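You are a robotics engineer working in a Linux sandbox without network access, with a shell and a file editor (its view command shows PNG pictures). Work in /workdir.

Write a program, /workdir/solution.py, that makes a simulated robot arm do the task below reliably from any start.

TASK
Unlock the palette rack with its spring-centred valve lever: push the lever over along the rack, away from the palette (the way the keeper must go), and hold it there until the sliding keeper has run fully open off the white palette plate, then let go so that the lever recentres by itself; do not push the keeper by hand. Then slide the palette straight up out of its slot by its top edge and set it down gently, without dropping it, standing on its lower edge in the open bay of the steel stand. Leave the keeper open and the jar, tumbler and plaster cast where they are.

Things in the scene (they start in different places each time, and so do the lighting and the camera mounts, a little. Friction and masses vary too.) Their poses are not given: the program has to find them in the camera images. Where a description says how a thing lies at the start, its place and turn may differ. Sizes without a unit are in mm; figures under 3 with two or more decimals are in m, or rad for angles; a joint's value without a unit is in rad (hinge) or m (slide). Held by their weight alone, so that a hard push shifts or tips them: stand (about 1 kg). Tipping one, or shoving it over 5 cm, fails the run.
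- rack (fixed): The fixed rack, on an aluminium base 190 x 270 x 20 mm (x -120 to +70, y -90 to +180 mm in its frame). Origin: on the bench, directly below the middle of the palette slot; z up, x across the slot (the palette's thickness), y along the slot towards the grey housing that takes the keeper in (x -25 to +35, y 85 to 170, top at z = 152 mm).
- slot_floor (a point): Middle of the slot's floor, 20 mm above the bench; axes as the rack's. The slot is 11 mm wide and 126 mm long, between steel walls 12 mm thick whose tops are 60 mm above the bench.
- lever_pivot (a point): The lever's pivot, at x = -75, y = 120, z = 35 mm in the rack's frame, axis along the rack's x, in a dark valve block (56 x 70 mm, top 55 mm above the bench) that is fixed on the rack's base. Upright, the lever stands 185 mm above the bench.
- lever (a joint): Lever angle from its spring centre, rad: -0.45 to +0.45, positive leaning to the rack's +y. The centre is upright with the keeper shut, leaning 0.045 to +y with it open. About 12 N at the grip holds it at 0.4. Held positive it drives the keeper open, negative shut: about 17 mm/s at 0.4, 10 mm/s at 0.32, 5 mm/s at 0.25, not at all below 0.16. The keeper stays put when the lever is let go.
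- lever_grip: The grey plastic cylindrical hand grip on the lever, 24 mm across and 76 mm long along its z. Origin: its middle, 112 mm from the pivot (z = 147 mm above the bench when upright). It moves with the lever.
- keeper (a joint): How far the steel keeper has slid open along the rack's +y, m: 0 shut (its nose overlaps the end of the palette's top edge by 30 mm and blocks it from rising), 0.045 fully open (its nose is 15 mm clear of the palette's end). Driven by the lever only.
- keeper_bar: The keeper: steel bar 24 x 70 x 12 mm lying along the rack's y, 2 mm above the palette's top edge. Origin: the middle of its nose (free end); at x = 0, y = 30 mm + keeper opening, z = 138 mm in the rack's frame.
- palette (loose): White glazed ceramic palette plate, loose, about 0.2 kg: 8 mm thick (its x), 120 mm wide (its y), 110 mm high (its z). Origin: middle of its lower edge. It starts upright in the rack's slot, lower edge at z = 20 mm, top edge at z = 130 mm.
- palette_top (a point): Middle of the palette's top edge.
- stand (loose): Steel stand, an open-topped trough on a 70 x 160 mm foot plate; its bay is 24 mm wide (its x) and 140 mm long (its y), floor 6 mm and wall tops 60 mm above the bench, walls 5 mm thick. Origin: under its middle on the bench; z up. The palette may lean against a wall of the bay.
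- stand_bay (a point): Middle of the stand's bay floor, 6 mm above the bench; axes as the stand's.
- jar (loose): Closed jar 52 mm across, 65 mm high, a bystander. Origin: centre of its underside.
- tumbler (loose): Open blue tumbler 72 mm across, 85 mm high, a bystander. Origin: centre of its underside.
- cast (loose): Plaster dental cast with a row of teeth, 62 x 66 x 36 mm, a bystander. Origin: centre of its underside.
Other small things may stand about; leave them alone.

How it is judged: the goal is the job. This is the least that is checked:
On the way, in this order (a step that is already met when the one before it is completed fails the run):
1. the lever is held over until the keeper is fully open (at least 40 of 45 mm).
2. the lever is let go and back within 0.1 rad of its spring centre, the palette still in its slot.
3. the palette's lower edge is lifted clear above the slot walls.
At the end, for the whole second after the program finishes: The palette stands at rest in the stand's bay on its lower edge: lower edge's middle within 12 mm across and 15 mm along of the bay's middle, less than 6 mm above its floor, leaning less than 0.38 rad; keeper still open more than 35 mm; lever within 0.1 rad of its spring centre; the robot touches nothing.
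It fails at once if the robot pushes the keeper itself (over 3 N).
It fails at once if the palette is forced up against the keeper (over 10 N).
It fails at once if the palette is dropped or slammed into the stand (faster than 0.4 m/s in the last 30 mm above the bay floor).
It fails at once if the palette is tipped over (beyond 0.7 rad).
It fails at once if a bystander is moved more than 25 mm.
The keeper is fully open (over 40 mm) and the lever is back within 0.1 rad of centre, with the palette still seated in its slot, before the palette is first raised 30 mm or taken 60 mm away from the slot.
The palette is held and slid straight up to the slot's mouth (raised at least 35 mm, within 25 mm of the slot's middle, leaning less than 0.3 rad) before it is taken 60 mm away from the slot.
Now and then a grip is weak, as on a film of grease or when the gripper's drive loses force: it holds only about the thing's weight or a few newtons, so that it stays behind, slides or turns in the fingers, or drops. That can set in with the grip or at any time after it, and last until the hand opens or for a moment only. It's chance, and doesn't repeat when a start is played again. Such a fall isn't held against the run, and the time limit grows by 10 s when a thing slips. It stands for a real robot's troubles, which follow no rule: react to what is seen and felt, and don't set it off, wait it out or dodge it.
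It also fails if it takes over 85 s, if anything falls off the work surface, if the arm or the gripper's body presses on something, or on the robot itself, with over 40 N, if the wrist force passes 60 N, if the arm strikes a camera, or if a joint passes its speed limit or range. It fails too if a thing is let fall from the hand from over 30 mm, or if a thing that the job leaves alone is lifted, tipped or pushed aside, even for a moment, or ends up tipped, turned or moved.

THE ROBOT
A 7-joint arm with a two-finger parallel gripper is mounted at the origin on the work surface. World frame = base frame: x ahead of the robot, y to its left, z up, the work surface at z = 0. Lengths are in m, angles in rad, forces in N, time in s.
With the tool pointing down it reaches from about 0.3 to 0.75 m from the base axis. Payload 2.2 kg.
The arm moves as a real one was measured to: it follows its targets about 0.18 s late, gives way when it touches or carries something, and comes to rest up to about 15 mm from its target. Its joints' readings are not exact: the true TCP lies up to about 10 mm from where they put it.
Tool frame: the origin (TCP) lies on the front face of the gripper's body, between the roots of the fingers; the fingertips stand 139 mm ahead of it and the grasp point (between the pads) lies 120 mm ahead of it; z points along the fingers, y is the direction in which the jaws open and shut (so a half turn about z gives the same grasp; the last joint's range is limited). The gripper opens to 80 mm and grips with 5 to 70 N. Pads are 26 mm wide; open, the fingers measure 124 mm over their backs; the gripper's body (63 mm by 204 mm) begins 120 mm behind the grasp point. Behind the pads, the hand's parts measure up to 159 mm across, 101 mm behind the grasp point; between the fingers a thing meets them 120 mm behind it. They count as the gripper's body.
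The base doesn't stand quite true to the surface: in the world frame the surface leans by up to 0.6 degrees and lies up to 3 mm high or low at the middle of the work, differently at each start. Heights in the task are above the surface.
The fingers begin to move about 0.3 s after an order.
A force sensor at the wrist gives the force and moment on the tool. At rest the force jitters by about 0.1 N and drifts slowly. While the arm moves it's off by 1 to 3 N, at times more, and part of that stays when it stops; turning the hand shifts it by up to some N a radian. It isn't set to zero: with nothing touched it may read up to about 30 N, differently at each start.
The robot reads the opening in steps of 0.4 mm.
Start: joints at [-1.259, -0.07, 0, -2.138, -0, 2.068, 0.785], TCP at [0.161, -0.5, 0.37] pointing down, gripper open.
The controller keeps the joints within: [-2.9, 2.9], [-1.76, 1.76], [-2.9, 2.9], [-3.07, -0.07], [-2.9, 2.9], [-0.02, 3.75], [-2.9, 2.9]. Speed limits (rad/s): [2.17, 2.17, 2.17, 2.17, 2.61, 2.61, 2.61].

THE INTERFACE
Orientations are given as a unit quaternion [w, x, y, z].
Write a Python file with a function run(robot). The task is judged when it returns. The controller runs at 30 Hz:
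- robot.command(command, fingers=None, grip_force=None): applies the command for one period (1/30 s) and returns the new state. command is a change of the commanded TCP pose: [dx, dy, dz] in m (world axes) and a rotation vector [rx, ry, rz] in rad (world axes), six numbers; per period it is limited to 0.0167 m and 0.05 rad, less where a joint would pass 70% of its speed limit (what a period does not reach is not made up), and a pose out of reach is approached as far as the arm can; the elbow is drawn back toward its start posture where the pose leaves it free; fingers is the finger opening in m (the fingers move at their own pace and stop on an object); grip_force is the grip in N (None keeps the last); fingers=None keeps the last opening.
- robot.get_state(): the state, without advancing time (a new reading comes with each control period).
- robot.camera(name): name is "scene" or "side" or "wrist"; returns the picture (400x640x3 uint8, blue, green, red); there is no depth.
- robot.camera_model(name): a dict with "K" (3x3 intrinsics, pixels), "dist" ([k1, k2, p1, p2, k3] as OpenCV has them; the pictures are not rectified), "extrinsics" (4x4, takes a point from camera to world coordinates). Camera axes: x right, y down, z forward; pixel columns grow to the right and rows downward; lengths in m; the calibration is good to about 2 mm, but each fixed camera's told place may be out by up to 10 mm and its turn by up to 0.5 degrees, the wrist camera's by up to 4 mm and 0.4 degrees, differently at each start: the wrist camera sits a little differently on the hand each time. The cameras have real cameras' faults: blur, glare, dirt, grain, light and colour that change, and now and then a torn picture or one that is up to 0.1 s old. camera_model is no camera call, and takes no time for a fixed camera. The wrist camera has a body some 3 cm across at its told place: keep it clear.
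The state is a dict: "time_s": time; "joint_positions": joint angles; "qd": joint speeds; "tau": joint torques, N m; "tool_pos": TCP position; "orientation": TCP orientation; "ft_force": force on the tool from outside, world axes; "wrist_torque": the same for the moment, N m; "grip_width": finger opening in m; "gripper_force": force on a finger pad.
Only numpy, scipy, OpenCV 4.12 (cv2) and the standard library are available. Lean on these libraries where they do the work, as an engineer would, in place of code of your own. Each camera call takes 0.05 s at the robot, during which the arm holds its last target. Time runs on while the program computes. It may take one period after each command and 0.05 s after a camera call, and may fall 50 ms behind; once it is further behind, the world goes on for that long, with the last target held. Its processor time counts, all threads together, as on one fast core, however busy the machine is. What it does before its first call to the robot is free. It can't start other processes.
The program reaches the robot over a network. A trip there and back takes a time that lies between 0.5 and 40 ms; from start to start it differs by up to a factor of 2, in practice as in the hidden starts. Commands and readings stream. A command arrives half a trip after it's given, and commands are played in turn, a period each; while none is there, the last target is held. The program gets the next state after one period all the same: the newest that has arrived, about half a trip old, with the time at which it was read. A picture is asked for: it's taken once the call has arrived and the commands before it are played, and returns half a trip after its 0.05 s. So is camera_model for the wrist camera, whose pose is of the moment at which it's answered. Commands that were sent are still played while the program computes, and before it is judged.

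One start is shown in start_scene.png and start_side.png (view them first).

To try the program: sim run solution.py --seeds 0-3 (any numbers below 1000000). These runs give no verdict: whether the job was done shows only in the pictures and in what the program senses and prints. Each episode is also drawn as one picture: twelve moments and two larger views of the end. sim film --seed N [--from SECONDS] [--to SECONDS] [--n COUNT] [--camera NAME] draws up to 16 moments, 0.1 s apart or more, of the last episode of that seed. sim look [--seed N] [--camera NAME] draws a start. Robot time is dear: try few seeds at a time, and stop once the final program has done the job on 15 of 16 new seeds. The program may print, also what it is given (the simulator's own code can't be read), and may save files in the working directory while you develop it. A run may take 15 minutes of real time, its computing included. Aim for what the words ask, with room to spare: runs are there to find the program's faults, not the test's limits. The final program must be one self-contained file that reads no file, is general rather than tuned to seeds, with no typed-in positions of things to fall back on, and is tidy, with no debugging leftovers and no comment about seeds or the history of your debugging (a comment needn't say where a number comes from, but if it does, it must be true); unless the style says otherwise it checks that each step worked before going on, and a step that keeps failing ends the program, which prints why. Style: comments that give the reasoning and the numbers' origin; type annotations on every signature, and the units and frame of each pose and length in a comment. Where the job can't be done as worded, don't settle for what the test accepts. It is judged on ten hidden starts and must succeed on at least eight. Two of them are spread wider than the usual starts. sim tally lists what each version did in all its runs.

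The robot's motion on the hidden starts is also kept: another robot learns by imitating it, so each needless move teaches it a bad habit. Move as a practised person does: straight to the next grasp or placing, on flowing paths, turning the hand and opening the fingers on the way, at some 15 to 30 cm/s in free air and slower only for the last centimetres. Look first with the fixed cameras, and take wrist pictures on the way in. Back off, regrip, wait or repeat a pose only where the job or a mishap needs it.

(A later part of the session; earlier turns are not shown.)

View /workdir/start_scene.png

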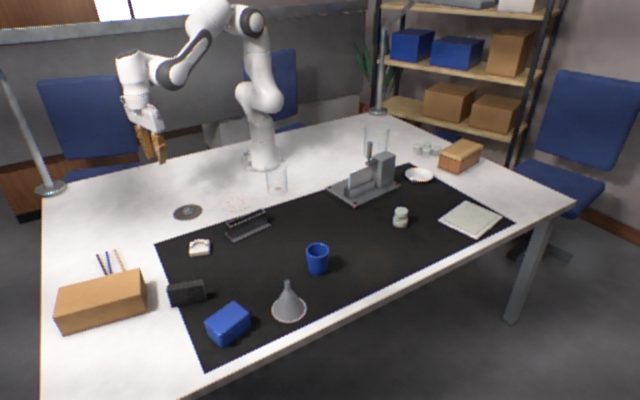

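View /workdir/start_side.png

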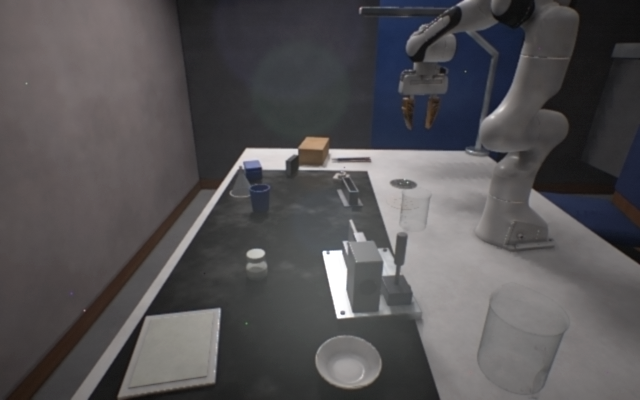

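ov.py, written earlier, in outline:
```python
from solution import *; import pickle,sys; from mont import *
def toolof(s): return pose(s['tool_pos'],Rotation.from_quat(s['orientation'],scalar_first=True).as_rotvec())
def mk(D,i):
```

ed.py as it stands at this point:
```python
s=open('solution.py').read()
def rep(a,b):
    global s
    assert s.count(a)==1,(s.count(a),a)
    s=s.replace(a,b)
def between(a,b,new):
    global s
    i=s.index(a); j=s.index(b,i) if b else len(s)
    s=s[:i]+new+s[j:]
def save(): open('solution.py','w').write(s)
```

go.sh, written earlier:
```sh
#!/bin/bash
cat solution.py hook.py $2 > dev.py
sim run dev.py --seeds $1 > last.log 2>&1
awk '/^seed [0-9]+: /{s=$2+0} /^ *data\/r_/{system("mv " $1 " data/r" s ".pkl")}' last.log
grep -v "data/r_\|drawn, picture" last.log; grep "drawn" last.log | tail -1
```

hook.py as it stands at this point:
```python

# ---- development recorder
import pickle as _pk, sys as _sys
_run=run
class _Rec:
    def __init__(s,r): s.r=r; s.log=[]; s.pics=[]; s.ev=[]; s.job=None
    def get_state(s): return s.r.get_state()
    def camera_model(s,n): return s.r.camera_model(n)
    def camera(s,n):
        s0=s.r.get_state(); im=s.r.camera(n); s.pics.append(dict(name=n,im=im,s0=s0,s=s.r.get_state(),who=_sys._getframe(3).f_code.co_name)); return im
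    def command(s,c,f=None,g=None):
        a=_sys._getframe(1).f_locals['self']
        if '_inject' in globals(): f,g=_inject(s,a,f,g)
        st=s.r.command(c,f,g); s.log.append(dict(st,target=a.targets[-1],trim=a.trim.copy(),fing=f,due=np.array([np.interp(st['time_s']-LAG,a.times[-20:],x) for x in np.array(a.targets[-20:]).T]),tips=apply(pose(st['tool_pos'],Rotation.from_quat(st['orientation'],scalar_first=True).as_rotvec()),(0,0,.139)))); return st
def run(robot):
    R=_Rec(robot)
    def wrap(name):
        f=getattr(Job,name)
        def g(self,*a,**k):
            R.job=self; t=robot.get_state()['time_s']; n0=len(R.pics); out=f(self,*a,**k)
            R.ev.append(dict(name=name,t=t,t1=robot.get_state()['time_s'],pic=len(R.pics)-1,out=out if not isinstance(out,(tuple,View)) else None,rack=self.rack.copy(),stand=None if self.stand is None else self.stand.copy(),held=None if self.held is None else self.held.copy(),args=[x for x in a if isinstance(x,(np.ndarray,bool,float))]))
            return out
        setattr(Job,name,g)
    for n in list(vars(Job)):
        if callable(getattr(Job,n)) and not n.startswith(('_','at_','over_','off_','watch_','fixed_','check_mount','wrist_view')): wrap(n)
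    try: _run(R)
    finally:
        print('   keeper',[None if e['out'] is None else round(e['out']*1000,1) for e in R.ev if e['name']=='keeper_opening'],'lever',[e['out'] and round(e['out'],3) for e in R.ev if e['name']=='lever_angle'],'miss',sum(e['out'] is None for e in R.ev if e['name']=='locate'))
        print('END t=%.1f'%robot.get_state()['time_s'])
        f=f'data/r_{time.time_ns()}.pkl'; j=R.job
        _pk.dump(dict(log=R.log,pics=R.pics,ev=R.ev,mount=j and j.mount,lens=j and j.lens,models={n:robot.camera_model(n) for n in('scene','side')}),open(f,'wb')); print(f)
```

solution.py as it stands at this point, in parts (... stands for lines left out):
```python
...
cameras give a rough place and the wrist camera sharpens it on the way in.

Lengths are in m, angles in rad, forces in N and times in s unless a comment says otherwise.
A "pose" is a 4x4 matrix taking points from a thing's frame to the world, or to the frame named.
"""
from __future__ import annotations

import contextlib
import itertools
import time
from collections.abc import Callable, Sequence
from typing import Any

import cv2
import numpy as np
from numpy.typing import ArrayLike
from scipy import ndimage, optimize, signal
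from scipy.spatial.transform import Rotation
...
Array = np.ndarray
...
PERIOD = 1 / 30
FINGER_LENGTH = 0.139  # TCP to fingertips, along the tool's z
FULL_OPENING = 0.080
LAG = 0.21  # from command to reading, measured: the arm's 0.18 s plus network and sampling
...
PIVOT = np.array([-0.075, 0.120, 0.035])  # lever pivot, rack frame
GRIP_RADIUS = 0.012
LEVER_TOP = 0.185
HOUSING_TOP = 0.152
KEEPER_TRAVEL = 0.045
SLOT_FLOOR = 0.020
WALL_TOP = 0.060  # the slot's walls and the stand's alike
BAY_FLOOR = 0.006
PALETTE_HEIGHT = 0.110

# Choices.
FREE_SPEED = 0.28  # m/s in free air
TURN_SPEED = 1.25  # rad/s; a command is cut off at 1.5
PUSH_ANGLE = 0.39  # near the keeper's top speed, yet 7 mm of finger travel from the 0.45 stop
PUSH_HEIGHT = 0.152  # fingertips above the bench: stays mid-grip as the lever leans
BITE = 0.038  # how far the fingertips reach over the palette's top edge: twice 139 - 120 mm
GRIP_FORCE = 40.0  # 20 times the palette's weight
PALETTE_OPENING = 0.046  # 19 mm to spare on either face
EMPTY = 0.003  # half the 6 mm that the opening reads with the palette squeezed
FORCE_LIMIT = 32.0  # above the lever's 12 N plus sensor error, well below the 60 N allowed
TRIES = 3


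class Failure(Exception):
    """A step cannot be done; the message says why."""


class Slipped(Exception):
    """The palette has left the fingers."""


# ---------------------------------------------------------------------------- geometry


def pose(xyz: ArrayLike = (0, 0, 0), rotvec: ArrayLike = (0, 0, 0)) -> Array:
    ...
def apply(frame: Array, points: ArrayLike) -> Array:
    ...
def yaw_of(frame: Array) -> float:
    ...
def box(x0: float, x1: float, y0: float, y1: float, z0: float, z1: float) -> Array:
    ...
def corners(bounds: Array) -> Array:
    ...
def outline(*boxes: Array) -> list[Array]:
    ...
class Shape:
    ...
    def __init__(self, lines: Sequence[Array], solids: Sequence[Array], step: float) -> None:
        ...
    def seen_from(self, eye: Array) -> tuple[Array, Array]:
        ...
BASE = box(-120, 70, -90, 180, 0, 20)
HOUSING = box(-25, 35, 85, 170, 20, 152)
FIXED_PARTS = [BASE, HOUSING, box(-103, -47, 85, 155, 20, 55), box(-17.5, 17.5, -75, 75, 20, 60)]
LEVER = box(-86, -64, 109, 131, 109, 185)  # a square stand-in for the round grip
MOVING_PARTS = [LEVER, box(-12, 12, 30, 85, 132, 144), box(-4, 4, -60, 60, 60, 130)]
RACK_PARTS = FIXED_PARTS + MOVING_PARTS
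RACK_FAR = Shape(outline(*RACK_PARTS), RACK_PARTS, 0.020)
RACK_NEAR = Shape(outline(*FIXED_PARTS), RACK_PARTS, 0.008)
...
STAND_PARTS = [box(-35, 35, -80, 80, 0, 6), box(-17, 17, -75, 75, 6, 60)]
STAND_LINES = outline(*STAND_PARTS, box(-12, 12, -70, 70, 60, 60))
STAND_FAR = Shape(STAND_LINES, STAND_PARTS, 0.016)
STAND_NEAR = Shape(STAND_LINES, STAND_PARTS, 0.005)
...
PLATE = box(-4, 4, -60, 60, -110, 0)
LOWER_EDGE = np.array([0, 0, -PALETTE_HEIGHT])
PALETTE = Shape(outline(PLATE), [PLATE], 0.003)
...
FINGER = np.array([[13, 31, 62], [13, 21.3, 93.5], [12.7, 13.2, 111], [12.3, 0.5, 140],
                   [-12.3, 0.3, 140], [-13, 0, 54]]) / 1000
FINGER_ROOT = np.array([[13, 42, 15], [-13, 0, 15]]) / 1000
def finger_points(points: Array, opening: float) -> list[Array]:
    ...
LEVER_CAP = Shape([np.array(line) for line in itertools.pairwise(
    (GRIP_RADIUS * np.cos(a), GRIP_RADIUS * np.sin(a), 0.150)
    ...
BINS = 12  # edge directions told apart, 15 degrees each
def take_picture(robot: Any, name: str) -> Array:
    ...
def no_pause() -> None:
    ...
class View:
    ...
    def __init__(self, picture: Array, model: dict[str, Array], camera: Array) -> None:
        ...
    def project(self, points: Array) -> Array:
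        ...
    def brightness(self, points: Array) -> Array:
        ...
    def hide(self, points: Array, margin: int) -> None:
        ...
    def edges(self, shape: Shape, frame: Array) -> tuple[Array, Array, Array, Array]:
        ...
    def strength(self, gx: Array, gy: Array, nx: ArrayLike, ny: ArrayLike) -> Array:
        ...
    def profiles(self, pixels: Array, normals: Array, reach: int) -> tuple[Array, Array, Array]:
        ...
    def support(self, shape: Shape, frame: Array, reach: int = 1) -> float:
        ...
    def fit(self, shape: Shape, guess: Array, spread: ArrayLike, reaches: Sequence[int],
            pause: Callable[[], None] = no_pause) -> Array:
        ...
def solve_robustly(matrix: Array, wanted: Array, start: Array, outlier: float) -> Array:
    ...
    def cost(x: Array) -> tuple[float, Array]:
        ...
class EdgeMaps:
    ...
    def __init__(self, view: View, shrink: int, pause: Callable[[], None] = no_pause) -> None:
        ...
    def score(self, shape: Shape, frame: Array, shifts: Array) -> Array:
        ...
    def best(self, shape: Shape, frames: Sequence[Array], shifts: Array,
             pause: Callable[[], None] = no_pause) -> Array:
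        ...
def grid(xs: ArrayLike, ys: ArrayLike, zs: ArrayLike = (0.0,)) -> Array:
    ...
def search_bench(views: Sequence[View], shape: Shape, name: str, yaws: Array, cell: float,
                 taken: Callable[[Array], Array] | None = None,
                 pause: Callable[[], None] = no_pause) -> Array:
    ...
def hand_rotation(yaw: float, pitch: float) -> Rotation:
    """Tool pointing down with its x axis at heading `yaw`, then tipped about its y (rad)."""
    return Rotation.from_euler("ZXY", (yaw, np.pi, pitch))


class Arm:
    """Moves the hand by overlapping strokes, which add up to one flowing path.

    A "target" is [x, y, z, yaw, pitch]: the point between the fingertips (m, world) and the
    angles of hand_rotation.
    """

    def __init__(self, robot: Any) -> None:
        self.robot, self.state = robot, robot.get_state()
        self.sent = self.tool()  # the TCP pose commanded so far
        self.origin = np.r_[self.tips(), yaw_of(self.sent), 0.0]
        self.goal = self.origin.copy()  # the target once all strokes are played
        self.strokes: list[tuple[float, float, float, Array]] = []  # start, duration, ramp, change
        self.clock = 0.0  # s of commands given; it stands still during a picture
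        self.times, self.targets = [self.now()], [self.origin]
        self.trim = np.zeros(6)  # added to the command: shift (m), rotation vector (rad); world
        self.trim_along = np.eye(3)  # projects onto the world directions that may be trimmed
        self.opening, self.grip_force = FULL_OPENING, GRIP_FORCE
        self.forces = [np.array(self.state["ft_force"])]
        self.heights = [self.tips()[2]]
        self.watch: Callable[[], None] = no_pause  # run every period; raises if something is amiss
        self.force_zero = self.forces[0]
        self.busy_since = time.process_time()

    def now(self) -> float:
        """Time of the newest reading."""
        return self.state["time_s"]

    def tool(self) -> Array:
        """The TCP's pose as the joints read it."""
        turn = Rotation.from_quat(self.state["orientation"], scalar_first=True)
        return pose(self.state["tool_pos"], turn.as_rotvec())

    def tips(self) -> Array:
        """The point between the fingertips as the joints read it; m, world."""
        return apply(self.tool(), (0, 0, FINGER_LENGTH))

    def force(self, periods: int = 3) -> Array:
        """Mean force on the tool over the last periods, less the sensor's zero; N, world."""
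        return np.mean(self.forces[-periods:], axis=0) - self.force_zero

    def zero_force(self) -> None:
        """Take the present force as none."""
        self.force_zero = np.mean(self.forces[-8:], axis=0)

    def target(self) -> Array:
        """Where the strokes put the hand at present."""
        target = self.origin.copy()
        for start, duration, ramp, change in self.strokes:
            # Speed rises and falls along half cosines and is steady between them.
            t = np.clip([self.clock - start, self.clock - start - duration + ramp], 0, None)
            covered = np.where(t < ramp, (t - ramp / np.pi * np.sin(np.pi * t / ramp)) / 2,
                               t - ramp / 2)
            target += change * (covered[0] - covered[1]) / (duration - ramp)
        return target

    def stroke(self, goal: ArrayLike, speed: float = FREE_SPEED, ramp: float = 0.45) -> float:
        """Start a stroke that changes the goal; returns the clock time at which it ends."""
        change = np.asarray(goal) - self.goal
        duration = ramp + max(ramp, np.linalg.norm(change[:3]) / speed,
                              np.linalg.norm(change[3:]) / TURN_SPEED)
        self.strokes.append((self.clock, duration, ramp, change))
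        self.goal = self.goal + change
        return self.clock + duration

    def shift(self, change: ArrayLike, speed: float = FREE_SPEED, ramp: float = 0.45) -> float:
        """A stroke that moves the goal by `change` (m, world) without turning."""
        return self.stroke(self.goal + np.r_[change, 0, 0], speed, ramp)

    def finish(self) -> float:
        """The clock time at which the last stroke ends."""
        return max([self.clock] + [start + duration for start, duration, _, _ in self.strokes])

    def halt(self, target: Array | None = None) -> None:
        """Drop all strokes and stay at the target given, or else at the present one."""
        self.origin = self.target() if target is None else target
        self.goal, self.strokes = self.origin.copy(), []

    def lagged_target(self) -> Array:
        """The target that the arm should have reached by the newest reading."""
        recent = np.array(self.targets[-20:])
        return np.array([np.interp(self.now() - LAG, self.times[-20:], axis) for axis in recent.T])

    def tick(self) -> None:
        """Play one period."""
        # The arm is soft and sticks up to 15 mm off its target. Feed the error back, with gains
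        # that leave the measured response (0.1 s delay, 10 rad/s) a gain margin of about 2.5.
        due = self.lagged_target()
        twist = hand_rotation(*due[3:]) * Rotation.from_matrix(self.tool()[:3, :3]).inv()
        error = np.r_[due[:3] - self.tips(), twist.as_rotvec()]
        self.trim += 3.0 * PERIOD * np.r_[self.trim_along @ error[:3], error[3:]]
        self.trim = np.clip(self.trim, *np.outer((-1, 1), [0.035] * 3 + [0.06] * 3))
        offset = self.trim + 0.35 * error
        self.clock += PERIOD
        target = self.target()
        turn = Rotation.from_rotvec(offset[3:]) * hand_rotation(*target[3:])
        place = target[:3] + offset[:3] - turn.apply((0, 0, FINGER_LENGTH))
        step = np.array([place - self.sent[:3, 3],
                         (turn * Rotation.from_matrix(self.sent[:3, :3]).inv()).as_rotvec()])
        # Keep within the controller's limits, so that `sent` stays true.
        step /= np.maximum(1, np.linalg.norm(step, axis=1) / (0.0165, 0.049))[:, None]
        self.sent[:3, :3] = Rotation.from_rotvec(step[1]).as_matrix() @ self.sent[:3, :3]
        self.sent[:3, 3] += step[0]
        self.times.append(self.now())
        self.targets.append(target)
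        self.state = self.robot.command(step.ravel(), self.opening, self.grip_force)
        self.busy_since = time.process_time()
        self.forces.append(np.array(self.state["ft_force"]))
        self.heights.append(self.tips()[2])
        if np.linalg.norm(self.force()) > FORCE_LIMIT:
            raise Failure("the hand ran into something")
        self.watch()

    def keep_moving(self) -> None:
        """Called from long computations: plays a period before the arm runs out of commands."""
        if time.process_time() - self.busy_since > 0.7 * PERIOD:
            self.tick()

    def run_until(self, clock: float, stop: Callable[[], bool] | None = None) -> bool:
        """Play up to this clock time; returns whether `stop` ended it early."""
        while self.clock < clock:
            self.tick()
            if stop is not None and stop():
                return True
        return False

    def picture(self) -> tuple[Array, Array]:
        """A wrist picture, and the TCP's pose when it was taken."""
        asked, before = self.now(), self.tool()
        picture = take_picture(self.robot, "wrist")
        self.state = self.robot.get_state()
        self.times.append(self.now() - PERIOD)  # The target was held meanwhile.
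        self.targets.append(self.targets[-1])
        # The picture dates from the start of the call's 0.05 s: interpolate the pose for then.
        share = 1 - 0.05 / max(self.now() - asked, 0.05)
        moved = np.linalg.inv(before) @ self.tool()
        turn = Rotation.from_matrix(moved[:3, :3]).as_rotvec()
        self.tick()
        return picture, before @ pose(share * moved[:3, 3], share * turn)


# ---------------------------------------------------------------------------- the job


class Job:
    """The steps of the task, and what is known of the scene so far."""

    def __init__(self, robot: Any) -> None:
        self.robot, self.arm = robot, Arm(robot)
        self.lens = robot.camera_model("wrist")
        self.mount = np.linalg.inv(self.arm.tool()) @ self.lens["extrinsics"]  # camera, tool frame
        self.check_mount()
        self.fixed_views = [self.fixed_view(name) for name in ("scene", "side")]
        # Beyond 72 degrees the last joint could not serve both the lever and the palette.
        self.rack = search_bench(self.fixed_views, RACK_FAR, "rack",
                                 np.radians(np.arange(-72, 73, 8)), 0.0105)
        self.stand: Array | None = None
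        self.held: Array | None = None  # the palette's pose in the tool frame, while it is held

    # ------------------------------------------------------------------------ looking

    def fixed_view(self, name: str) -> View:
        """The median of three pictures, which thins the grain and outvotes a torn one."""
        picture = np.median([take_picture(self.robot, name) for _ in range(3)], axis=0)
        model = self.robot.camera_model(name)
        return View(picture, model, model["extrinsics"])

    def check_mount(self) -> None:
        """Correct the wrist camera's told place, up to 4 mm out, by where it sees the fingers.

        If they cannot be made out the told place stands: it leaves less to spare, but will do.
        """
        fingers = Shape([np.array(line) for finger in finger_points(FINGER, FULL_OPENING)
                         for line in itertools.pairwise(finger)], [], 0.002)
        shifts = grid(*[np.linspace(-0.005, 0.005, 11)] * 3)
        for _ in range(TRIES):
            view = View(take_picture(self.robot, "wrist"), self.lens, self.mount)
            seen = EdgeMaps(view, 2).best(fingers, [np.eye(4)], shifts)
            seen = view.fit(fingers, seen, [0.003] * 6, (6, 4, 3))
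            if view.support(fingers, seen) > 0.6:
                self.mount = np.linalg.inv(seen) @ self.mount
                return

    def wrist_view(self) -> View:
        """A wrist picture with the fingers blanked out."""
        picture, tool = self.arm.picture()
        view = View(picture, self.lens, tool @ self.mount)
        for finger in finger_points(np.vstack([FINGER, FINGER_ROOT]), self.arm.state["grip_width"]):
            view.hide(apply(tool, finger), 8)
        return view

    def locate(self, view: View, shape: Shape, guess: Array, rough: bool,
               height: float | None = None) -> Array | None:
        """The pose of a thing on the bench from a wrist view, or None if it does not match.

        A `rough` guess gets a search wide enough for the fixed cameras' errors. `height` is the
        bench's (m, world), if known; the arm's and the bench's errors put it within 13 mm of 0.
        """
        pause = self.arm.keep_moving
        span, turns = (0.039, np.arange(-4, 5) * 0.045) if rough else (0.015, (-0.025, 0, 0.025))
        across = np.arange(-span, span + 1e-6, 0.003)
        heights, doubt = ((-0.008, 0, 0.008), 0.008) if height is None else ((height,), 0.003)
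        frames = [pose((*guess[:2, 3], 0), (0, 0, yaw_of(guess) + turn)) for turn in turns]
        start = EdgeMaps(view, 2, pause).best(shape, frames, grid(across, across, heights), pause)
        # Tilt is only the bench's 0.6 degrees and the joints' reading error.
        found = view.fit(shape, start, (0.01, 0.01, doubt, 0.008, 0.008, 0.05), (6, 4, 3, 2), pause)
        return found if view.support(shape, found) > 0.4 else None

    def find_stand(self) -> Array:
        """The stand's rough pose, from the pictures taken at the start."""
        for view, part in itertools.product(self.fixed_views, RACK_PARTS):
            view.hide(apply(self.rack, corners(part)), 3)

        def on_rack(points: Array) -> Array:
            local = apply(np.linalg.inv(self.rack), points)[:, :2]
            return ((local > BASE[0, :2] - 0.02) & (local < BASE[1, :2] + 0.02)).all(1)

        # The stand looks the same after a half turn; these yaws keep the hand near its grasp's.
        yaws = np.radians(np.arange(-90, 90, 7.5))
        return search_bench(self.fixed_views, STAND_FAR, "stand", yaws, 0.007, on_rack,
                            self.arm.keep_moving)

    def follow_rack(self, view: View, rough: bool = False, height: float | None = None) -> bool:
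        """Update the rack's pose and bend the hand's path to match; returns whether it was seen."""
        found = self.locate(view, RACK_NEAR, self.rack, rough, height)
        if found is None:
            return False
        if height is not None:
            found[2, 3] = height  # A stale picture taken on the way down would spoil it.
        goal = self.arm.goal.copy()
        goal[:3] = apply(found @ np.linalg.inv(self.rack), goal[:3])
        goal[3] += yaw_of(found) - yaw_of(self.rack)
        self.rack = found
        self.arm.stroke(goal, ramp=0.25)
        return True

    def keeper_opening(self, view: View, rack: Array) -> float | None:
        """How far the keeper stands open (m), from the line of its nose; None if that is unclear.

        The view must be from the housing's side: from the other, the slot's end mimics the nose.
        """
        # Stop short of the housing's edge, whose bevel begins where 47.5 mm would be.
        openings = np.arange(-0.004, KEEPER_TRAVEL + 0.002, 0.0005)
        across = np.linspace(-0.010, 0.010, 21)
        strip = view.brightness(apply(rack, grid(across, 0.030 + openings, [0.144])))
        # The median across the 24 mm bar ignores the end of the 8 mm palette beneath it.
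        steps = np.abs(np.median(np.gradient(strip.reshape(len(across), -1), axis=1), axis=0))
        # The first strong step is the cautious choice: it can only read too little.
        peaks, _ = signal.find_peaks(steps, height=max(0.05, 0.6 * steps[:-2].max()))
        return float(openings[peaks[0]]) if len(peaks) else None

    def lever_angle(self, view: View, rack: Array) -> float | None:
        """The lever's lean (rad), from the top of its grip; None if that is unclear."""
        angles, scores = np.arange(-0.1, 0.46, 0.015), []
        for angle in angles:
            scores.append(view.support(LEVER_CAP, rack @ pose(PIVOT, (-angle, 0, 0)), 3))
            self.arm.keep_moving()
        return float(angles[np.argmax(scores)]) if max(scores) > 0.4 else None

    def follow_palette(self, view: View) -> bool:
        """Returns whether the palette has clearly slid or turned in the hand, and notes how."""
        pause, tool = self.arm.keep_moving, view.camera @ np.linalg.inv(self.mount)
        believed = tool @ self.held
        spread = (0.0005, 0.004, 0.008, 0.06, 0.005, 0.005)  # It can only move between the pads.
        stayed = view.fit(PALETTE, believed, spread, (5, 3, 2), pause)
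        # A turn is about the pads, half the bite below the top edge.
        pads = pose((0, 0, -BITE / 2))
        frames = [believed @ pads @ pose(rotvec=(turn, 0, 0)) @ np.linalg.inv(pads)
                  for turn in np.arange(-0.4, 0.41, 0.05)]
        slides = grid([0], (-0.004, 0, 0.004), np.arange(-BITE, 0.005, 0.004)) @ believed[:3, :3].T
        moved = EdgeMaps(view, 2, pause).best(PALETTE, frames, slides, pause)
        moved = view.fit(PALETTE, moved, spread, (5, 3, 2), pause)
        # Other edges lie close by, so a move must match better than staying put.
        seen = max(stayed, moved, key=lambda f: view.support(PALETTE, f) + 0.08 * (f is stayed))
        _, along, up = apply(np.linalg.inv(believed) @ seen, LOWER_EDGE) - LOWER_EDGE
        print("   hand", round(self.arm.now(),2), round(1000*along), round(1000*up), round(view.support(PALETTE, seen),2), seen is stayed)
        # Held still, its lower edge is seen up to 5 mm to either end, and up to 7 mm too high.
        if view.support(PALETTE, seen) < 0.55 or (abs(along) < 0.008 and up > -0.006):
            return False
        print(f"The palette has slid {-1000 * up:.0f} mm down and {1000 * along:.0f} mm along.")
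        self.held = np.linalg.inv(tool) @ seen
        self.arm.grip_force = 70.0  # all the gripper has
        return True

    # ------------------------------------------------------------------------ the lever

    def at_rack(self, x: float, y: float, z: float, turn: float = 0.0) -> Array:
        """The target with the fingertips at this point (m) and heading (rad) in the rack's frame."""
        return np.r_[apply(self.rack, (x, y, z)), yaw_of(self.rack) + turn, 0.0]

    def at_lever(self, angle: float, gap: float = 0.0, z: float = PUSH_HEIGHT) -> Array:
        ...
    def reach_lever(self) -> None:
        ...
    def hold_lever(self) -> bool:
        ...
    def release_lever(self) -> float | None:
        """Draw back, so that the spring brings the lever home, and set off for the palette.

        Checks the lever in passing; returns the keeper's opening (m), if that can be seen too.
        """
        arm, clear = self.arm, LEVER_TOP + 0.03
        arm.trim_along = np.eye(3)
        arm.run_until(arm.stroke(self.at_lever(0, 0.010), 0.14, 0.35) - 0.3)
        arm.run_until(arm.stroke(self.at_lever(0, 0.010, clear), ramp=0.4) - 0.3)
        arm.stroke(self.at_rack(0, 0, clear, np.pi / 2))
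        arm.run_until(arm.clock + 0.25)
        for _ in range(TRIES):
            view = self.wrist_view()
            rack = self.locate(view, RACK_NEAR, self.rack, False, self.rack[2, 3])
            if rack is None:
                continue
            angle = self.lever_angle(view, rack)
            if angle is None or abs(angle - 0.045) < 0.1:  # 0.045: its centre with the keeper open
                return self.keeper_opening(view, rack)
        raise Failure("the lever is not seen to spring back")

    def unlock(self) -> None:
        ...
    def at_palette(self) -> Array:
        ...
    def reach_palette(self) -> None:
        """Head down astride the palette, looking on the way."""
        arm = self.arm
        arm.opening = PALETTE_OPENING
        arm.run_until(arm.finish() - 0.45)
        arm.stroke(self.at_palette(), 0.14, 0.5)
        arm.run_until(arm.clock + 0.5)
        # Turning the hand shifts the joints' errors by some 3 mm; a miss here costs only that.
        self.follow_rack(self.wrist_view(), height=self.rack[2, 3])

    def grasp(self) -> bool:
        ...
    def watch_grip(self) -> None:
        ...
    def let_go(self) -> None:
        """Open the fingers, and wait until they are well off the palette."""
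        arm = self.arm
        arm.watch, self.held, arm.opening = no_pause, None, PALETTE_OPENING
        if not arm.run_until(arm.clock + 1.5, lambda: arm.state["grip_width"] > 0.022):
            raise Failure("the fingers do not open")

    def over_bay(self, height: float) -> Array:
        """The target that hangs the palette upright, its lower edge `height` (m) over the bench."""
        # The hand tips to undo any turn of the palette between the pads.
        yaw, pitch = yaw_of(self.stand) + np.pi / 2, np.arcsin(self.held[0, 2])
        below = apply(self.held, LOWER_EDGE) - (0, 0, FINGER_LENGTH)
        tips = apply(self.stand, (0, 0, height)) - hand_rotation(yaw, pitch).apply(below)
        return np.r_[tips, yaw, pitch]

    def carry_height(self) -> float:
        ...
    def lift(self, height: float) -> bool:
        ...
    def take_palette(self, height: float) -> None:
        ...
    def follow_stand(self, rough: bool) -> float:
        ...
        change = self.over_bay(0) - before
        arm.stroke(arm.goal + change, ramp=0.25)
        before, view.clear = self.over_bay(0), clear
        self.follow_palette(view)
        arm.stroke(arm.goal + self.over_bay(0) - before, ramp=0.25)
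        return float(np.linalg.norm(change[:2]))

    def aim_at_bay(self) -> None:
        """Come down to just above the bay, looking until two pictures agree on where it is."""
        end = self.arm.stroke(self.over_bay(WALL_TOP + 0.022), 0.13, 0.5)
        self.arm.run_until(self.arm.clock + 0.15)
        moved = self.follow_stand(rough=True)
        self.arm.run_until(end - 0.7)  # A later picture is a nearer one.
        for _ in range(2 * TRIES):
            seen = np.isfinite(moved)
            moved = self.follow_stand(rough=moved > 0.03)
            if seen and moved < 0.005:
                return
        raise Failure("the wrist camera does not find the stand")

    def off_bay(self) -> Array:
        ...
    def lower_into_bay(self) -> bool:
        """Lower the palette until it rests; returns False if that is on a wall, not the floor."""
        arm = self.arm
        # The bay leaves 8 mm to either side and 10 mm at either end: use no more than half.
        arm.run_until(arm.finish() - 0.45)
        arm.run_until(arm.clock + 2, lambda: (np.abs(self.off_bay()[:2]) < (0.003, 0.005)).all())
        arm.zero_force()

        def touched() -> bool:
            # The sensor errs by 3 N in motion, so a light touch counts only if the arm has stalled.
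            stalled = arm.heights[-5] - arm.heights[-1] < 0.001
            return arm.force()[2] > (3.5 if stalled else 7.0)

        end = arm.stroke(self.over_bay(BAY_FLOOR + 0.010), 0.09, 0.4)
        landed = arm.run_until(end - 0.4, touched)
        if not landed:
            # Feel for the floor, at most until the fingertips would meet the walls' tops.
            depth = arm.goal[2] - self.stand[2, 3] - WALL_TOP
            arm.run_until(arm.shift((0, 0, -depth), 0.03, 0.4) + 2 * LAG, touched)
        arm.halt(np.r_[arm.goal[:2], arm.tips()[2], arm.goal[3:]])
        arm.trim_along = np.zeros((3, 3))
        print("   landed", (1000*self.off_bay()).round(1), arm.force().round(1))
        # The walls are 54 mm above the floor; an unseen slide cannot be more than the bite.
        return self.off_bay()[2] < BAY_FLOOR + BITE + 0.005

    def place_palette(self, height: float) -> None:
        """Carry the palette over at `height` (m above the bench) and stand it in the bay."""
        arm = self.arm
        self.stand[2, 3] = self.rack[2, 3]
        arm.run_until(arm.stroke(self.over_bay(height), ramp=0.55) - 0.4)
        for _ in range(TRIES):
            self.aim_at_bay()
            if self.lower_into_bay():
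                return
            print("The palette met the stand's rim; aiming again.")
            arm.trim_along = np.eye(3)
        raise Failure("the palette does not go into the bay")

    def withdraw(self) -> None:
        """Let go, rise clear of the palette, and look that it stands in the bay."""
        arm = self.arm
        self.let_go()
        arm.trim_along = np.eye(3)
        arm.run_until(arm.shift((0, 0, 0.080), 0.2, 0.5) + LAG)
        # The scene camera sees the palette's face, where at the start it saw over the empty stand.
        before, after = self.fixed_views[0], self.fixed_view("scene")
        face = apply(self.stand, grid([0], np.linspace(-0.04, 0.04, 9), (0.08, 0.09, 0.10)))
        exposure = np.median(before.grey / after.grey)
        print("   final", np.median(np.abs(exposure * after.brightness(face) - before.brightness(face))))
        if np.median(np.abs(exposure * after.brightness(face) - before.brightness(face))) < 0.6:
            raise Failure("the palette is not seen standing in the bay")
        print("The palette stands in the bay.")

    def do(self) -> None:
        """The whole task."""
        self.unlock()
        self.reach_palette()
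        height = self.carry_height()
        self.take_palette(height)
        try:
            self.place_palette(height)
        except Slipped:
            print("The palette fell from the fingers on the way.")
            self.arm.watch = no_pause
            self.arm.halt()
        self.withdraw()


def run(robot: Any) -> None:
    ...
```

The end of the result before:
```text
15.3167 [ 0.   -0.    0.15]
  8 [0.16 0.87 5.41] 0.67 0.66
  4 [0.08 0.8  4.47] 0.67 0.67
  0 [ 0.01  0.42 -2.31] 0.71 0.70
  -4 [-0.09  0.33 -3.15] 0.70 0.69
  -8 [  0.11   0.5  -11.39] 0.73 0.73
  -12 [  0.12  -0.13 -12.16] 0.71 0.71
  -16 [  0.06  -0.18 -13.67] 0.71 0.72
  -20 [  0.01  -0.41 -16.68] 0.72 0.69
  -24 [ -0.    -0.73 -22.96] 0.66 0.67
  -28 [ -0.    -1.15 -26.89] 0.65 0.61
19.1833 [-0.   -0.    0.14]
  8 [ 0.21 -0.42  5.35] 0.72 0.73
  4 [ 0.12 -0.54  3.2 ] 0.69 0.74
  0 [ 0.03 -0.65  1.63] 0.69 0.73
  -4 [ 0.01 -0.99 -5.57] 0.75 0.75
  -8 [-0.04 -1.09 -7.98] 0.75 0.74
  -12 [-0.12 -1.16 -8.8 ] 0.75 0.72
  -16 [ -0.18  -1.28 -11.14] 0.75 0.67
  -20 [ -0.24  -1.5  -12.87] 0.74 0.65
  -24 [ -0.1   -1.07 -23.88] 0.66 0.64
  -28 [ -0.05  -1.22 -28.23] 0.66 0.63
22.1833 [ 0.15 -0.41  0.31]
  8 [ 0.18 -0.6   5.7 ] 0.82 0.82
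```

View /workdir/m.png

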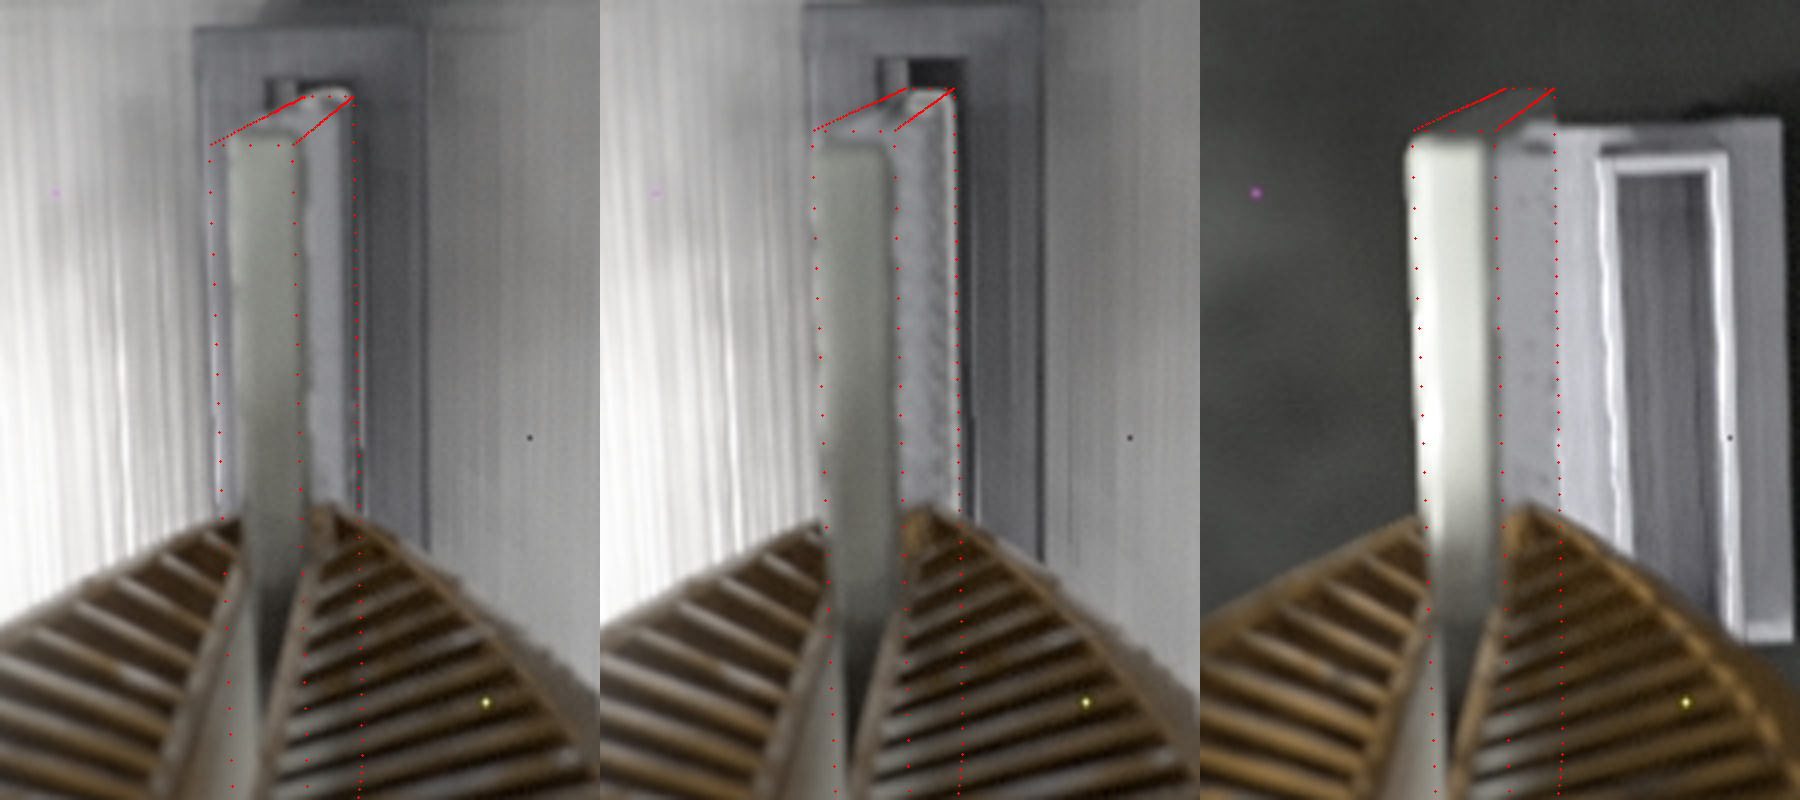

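```bash
cd /workdir; cat > chk.py <<'E'
from ov import *
np.set_printoptions(precision=1,suppress=True,linewidth=250)
for s in map(int,sys.argv[1:]):
    D=pickle.load(open(f'data/r{s}.pkl','rb')); L=D['log']; ev=D['ev']
    E=[e for e in ev if e['name']=='keeper_opening']; e=E[-2]; v,T=mk(D,e['pic']); rack=e['rack']
    A=np.arange(.2,.47,.005); sc=[v.support(LEVER_CAP,rack@pose(PIVOT,(-a,0,0)),2) for a in A]
    tips=apply(np.linalg.inv(rack),apply(T,(0,0,.139)))
    t=np.array([l['time_s'] for l in L]); P=np.array([l['tips'] for l in L]); Pr=apply(np.linalg.inv(rack),P)
    h=[e for e in ev if e['name']=='hold_lever'][0]; m=(t<h['t'])&(Pr[:,2]<.187)&(np.abs(Pr[:,0]+.075)<.04)
    gap=(.108-(Pr[m,1]-.04)).min()
    rel=[e for e in ev if e['name']=='release_lever'][0]; m=(t>rel['t'])&(t<rel['t']+2.2)&(np.abs(Pr[:,0]+.075)<.05)&(Pr[:,1]<.115)
    loc=[e for e in ev if e['name']=='locate' and e['out'] is not None]; sl=[e for e in loc if np.linalg.norm((e['out']-e['rack'])[:3,3])>.1]
    st=ev[-1]['stand']; Ps=apply(np.linalg.inv(st),P); m2=(np.hypot(*Ps[:,:2].T)<.05)&(Ps[:,2]<.14)&(np.array([l['gripper_force'] for l in L])>5)
    print(s,'lever %.3f'%A[np.argmax(sc)],'tips',tips*1000,'pad %.1f'%L[np.searchsorted(t,e['t'])]['gripper_force'],'gap %.0f'%(gap*1000),'overlever %.0f'%(Pr[m,2].min()*1000-185),
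      'rough rack',(loc[0]['out']-loc[0]['args'][0])[:3,3]*1000,'%.0f'%np.degrees(yaw_of(loc[0]['out'])-yaw_of(loc[0]['args'][0])),'stand',(sl[0]['out']-sl[0]['args'][0])[:3,3]*1000,'%.0f'%np.degrees(yaw_of(sl[0]['out'])-yaw_of(sl[0]['args'][0])),len(sl),'bay err',np.abs(Ps[m2,:2]).max(0)*1000,'t0 %.1f'%t[0])
E
python3 chk.py 4 5 6 7 8 9
```

```text
4 lever 0.395 tips [-73.7 196.8 145.7] pad 4.3 gap 14 overlever 27 rough rack [15.6 -1.2  8.9] 2 stand [13.5 -7.6  0.5] 3 2 bay err [1.2 1.4] t0 1.1
5 lever 0.405 tips [-69.4 195.3 145. ] pad 4.4 gap 18 overlever 29 rough rack [16.7 -8.5  2.7] 1 stand [ 6.4 -3.1 -0.4] -2 2 bay err [2.2 1. ] t0 1.1
6 lever 0.400 tips [-78.  196.2 145.5] pad 4.5 gap 13 overlever 29 rough rack [9.2 9.9 8.4] -4 stand [16.4 -1.6  0.7] 1 2 bay err [1.5 1.4] t0 1.1
7 lever 0.385 tips [-73.6 195.3 148.9] pad 4.2 gap 16 overlever 29 rough rack [ 9.5 -2.7  6.4] -0 stand [14.2 -7.8  1.8] -1 2 bay err [2.  0.6] t0 1.5
8 lever 0.390 tips [-78.2 196.2 151.2] pad 4.2 gap 14 overlever 30 rough rack [ 2.2 12.2  6.4] 3 stand [-0.5  8.5  0.3] 3 2 bay err [2.5 0.7] t0 1.3
9 lever 0.395 tips [-71.1 195.3 145. ] pad 3.9 gap 17 overlever 29 rough rack [  8.9 -16.9   9.2] 2 stand [ 13.4 -21.6   0.7] 2 2 bay err [0.9 0.7] t0 1.2
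```

```bash
cd /workdir; python3 - <<'E'
from ed import *
rep("import contextlib\n","")
between("BITE = ","PALETTE_OPENING","""BITE = 0.036  # fingertips over the palette's top edge; leaves them 20 mm above the stand
GRIP_FORCE = 30.0  # 15 times the palette's weight, with more in hand should it slip
TIGHT_FORCE = 70.0  # all the gripper has
""")
between("EMPTY =","FORCE_LIMIT","")
rep("PALETTE_HEIGHT = 0.110\n","PALETTE_HEIGHT = 0.110\nPALETTE_THICKNESS = 0.008\n")
rep('''"""The palette has left the fingers."""''','''"""The grip on the palette has given way."""''')
rep("""        self.rack = search_bench(self.fixed_views, RACK_FAR, "rack",
                                 np.radians(np.arange(-72, 73, 8)), 0.0105)
        self.stand: Array | None = None
        self.held: Array | None = None  # the palette's pose in the tool frame, while it is held
""","""        self.rough_rack = search_bench(self.fixed_views, RACK_FAR, "rack",
                                       np.radians(np.arange(-72, 73, 8)), 0.0105)
        self.rack = self.rough_rack  # poses, in the world as the arm reads it
        self.stand: Array | None = None
        self.held = np.eye(4)  # the palette's pose in the tool frame, once it is grasped
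        self.slid = 0.0  # how far it has slid down the pads since; included in `held`
        self.weak = False  # whether the present grip has shown signs of giving way
""")
rep("(0.039, np","(0.045, np")
rep("view.hide(apply(self.rack, corners(part)), 3)","view.hide(apply(self.rough_rack, corners(part)), 3)")
rep("local = apply(np.linalg.inv(self.rack), points)[:, :2]","local = apply(np.linalg.inv(self.rough_rack), points)[:, :2]")
rep("""        return search_bench(self.fixed_views, STAND_FAR, "stand", yaws, 0.007, on_rack,
                            self.arm.keep_moving)
""","""        stand = search_bench(self.fixed_views, STAND_FAR, "stand", yaws, 0.007, on_rack,
                             self.arm.keep_moving)
        # The fixed cameras misplace the stand much as they misplaced the rack.
        return pose(self.rack[:3, 3] - self.rough_rack[:3, 3]) @ stand
""")
between("    def follow_palette","    # ------------------------------------------------------------------------ the lever",'''    def follow_palette(self, view: View) -> None:
        """Note any clear turn of the palette between the pads.

        The camera sees the palette edge-on: a turn shows well, but a slide hardly at all.
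        """
        pause = self.arm.keep_moving
        believed = view.camera @ np.linalg.inv(self.mount) @ self.held
        pads = pose((0, 0, (self.slid - BITE) / 2))  # the middle of the grip, palette frame
        frames = [believed @ pads @ pose(rotvec=(turn, 0, 0)) @ np.linalg.inv(pads)
                  for turn in np.arange(-0.3, 0.31, 0.03)]
        shifts = np.outer((-0.003, 0, 0.003), believed[:3, 1])
        seen = EdgeMaps(view, 2, pause).best(PALETTE, frames, shifts, pause)
        seen = view.fit(PALETTE, seen, (0.0005, 0.003, 0.004, 0.04, 0.005, 0.005), (4, 3, 2), pause)
        change = np.linalg.inv(believed) @ seen
        print("   hand", round(self.arm.now(),2), (1000*(apply(change, LOWER_EDGE)-LOWER_EDGE)).round(), round(view.support(PALETTE, seen),2), round(view.support(PALETTE, believed),2))
        # Held still, its lower edge is seen up to 5 mm to either end.
        if (abs(apply(change, LOWER_EDGE)[1]) > 0.005
                and view.support(PALETTE, seen) > max(0.55, view.support(PALETTE, believed) + 0.05)):
            turn = Rotation.from_matrix(change[:3, :3]).as_rotvec()[0]
            self.held = self.held @ pose((0, change[1, 3], 0), (turn, 0, 0))

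''')
between("    def grasp","    def over_bay",'''    def grasp(self) -> None:
        """Close on the palette's top edge, and from then on keep watch on the grip."""
        arm = self.arm
        arm.run_until(arm.finish() - 0.15)  # The fingers start 0.3 s late, as the arm arrives.
        arm.opening, arm.grip_force = 0.0, GRIP_FORCE
        arm.run_until(arm.clock + 1.5, lambda: arm.state["gripper_force"] > 0.9 * GRIP_FORCE)
        arm.run_until(arm.clock + 0.1)
        if not 0.5 < arm.state["grip_width"] / PALETTE_THICKNESS < 1.5:
            raise Failure("the fingers do not find the palette in its slot")
        # The pads square and centre the palette; only its height and reach in them are its own.
        top = apply(np.linalg.inv(arm.tool()) @ self.rack, (0, 0, SLOT_FLOOR + PALETTE_HEIGHT))
        self.held = pose((top[0], 0, top[2]), np.pi * np.array([1, 1, 0]) / np.sqrt(2))
        self.slid, self.weak = 0.0, False
        arm.zero_force()
        arm.watch = self.watch_grip

    def watch_grip(self) -> None:
        """Feel how the palette sits in the fingers.

        Raises Slipped if it is gone, or if the grip weakens while it can still be renewed, with
        the palette in its slot. A grip that weakens later is tightened.
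        """
        arm = self.arm
        width, force = arm.state["grip_width"], arm.state["gripper_force"]
        if width < 0.001 and force < 2:
            raise Slipped
        # The fingers flex more the nearer to their tips they are loaded. Measured: 0.045 mm/N at
        # the full bite, and e times that for every 27 mm less. Reading steps blur the first 8 mm.
        if force > 10:
            flex = max(PALETTE_THICKNESS - width, 1e-4) / force
            slid = min(0.027 * np.log(flex / 4.5e-5), BITE)
            if slid > max(self.slid, 0.008):
                self.held = pose((0, 0, slid - self.slid)) @ self.held
                self.slid = slid
        if self.weak or (force > 0.8 * GRIP_FORCE and self.slid == 0):
            return
        self.weak = True
        # Judge by the target, to which the lagging arm will still rise.
        raised = arm.target()[2] - self.at_palette()[2] - self.slid
        if arm.goal[3] == self.at_palette()[3] and raised < WALL_TOP - SLOT_FLOOR - 0.006:
            raise Slipped
        print("The grip is weakening; tightening it.")
        arm.grip_force = TIGHT_FORCE

    def let_go(self) -> None:
        """Open the fingers, and wait until they are off the palette."""
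        arm = self.arm
        arm.watch, arm.opening = no_pause, PALETTE_OPENING
        if not arm.run_until(arm.clock + 1.5, lambda: arm.state["grip_width"] > 0.016):
            raise Failure("the fingers do not open")

''')
rep("""        raised = arm.target()[2] - self.at_palette()[2] - self.slid
        if arm.goal[3] == self.at_palette()[3] and raised < WALL_TOP - SLOT_FLOOR - 0.006:
""","""        moved = arm.target()[:3] - self.at_palette()[:3]
        if np.linalg.norm(moved) - self.slid < WALL_TOP - SLOT_FLOOR - 0.006:
""")
between("    def lift(","    def aim_at_bay",'''    def lift(self, height: float) -> None:
        """Slide the palette straight up until its lower edge nears `height` (m over the bench)."""
        arm, up, depth = self.arm, self.rack[:3, 2], WALL_TOP - SLOT_FLOOR
        # Gently while in the slot, where it may rub, then at speed.
        arm.run_until(arm.shift(depth * up, 0.07, 0.4) - 0.4)
        arm.run_until(arm.shift((height - WALL_TOP) * up, 0.2) - 0.45)

    def take_palette(self, height: float) -> None:
        """Grasp the palette and lift it to `height` (m), gripping afresh if the grip is weak."""
        arm = self.arm
        for _ in range(TRIES + 1):
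            try:
                self.grasp()
                self.lift(height)
                return
            except Slipped:
                print("The grip did not hold; gripping again.")
            arm.watch = no_pause
            arm.halt()
            if arm.state["grip_width"] > 0.001:  # Still between the fingers: seat it first.
                arm.run_until(arm.stroke(self.at_palette() + (0, 0, self.slid, 0, 0), 0.08, 0.25))
            self.let_go()
            arm.stroke(self.at_palette(), 0.12, 0.25)
            if arm.run_until(arm.finish() - 0.15, lambda: arm.force()[2] > 8):
                raise Failure("the palette has not fallen back into its slot")
        raise Failure("the grip gives way every time")

    def follow_stand(self, rough: bool) -> float:
        """Look at the stand and aim for just above its bay; returns how far (m) it was out."""
        view = self.wrist_view()
        if self.weak:
            self.follow_palette(view)
        view.hide(apply(view.camera @ np.linalg.inv(self.mount) @ self.held, corners(PLATE)), 4)
        found = self.locate(view, STAND_NEAR, self.stand, rough, self.rack[2, 3])
        if found is None:
            return np.inf
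        error, self.stand = float(np.linalg.norm((found - self.stand)[:2, 3])), found
        self.arm.stroke(self.over_bay(HOVER), ramp=0.25)
        return error

''')
rep("self.over_bay(WALL_TOP + 0.022)","self.over_bay(HOVER)")
rep("FORCE_LIMIT =","HOVER = WALL_TOP + 0.022  # the palette's lower edge goes no lower until it is lined up\nFORCE_LIMIT =")
rep("""            # Feel for the floor, at most until the fingertips would meet the walls' tops.
            depth = arm.goal[2] - self.stand[2, 3] - WALL_TOP
""","""            # Feel for the floor, until the fingertips are 6 mm over the walls. A weak grip lets
            # the palette ride up unfelt, but by then it is 10 mm or more past due on the floor.
            depth = min(arm.goal[2] - self.stand[2, 3] - WALL_TOP - 0.006, 0.030)
""")
rep("        self.stand[2, 3] = self.rack[2, 3]\n","")
rep("""            arm.trim_along = np.eye(3)
        raise Failure("the palette does not go""","""            arm.trim_along, self.weak = np.eye(3), True  # It may have turned unnoticed.
        raise Failure("the palette does not go""")
between("        # The scene camera sees the palette's face","    def do(self",'''        # The scene camera must show something new above the stand: the palette's top edge at
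        # least, as its face may be as dark as the mat. The rows allow for the calibration.
        before, after = self.fixed_views[0], self.fixed_view("scene")
        rows = apply(self.stand, grid([0], np.linspace(-0.05, 0.05, 15), np.arange(0.09, 0.14, 0.003)))
        change = np.median(before.grey / after.grey) * after.brightness(rows) - before.brightness(rows)
        print("   final", np.median(np.abs(change).reshape(15, -1), axis=0).max())
        if np.median(np.abs(change).reshape(15, -1), axis=0).max() < 1.5:
            raise Failure("the palette is not seen standing in the bay")
        print("The palette stands in the bay.")

''')
rep("""        self.strokes.append((self.clock, duration, ramp, change))
""","""        if np.abs(change).max() < 1e-4:
            return self.clock
        self.strokes.append((self.clock, duration, ramp, change))
""")
save()
E
sed -i "s/^        print('END/        print('   minforce',sorted({(round(l['grip_width']*1000,1),round(l['gripper_force'])) for l in R.log if l['fing']==0 and l['grip_width']<.008})[:14])\n        print('END/" hook.py
./go.sh 10-15
```

```text
seed 10: ran (22.9 s, 0.66 s of it while the program computed)
  peaks (forces smoothed over 0.04 s; joint_speed as a share of its limit): {'wrist_N': 10.28, 'joint_speed': 0.6}
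  printed:
       landed [3.1 1.1 4.9] [-1.2  0.7  3.6]
       final 4.805872
    The palette stands in the bay.
       keeper [28.5, 32.5, 35.5, 39.5, 42.5, 44.5, 43.5] lever [0.05] miss 0
       minforce [(6.6, 30)]
    END t=21.5
seed 11: ran (23.0 s, 0.79 s of it while the program computed)
  peaks (forces smoothed over 0.04 s; joint_speed as a share of its limit): {'wrist_N': 9.83, 'joint_speed': 0.59}
  printed:
       landed [1.4 1.5 7.6] [0.  0.9 4.1]
       final 4.440158
    The palette stands in the bay.
       keeper [26.0, 29.0, 32.0, 34.5, 37.0, 39.5, 42.0, 43.5, 44.5] lever [0.05] miss 0
       minforce [(6.6, 30), (7.7, 7)]
    END t=21.6
seed 12: ran (23.27 s, 0.9 s of it while the program computed)
  peaks (forces smoothed over 0.04 s; joint_speed as a share of its limit): {'wrist_N': 8.96, 'joint_speed': 0.59}
  printed:
       landed [1.4 0.8 2.1] [-1.1 -0.6  5.5]
       final 1.2739162
    Stopped: the palette is not seen standing in the bay.
       keeper [31.0, 33.5, 36.5, 39.0, 41.5, 42.0, 44.0] lever [0.035] miss 0
       minforce [(6.6, 30)]
    END t=21.9
seed 13: ran (24.19 s, 0.57 s of it while the program computed)
  peaks (forces smoothed over 0.04 s; joint_speed as a share of its limit): {'wrist_N': 9.07, 'joint_speed': 0.59}
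  printed:
    The grip did not hold; gripping again.
       landed [1.2 0.8 7.4] [-0.4 -0.8  3.6]
       final 4.6062574
    The palette stands in the bay.
       keeper [34.0, 36.5, 39.0, 41.5, 43.0, 45.0] lever [0.035] miss 0
       minforce [(6.6, 30), (7.0, 22), (7.3, 10), (7.3, 11), (7.3, 12)]
    END t=22.9
seed 14: ran (22.97 s, 0.47 s of it while the program computed)
  peaks (forces smoothed over 0.04 s; joint_speed as a share of its limit): {'wrist_N': 11.14, 'joint_speed': 0.56}
  printed:
       landed [ 1.  -0.1  3.5] [-0.5 -0.9  4.8]
       final 5.849013
    The palette stands in the bay.
       keeper [24.0, 27.0, 30.5, 33.5, 36.5, 39.0, 42.0, 44.0, 45.5] lever [0.05] miss 0
       minforce [(6.6, 30)]
    END t=21.7
seed 15: ran (23.67 s, 0.7 s of it while the program computed)
  peaks (forces smoothed over 0.04 s; joint_speed as a share of its limit): {'wrist_N': 10.08, 'joint_speed': 0.6}
  printed:
       landed [2.  0.5 1.6] [-0.8  0.3  4.4]
       final 5.5361586
    The palette stands in the bay.
       keeper [36.5, 39.5, 42.5, 43.5, 44.0] lever [0.035] miss 0
       minforce [(6.6, 30)]
    END t=22.4
6 run
seed 15 drawn, picture: /workdir/pics/film_39_15.png
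```

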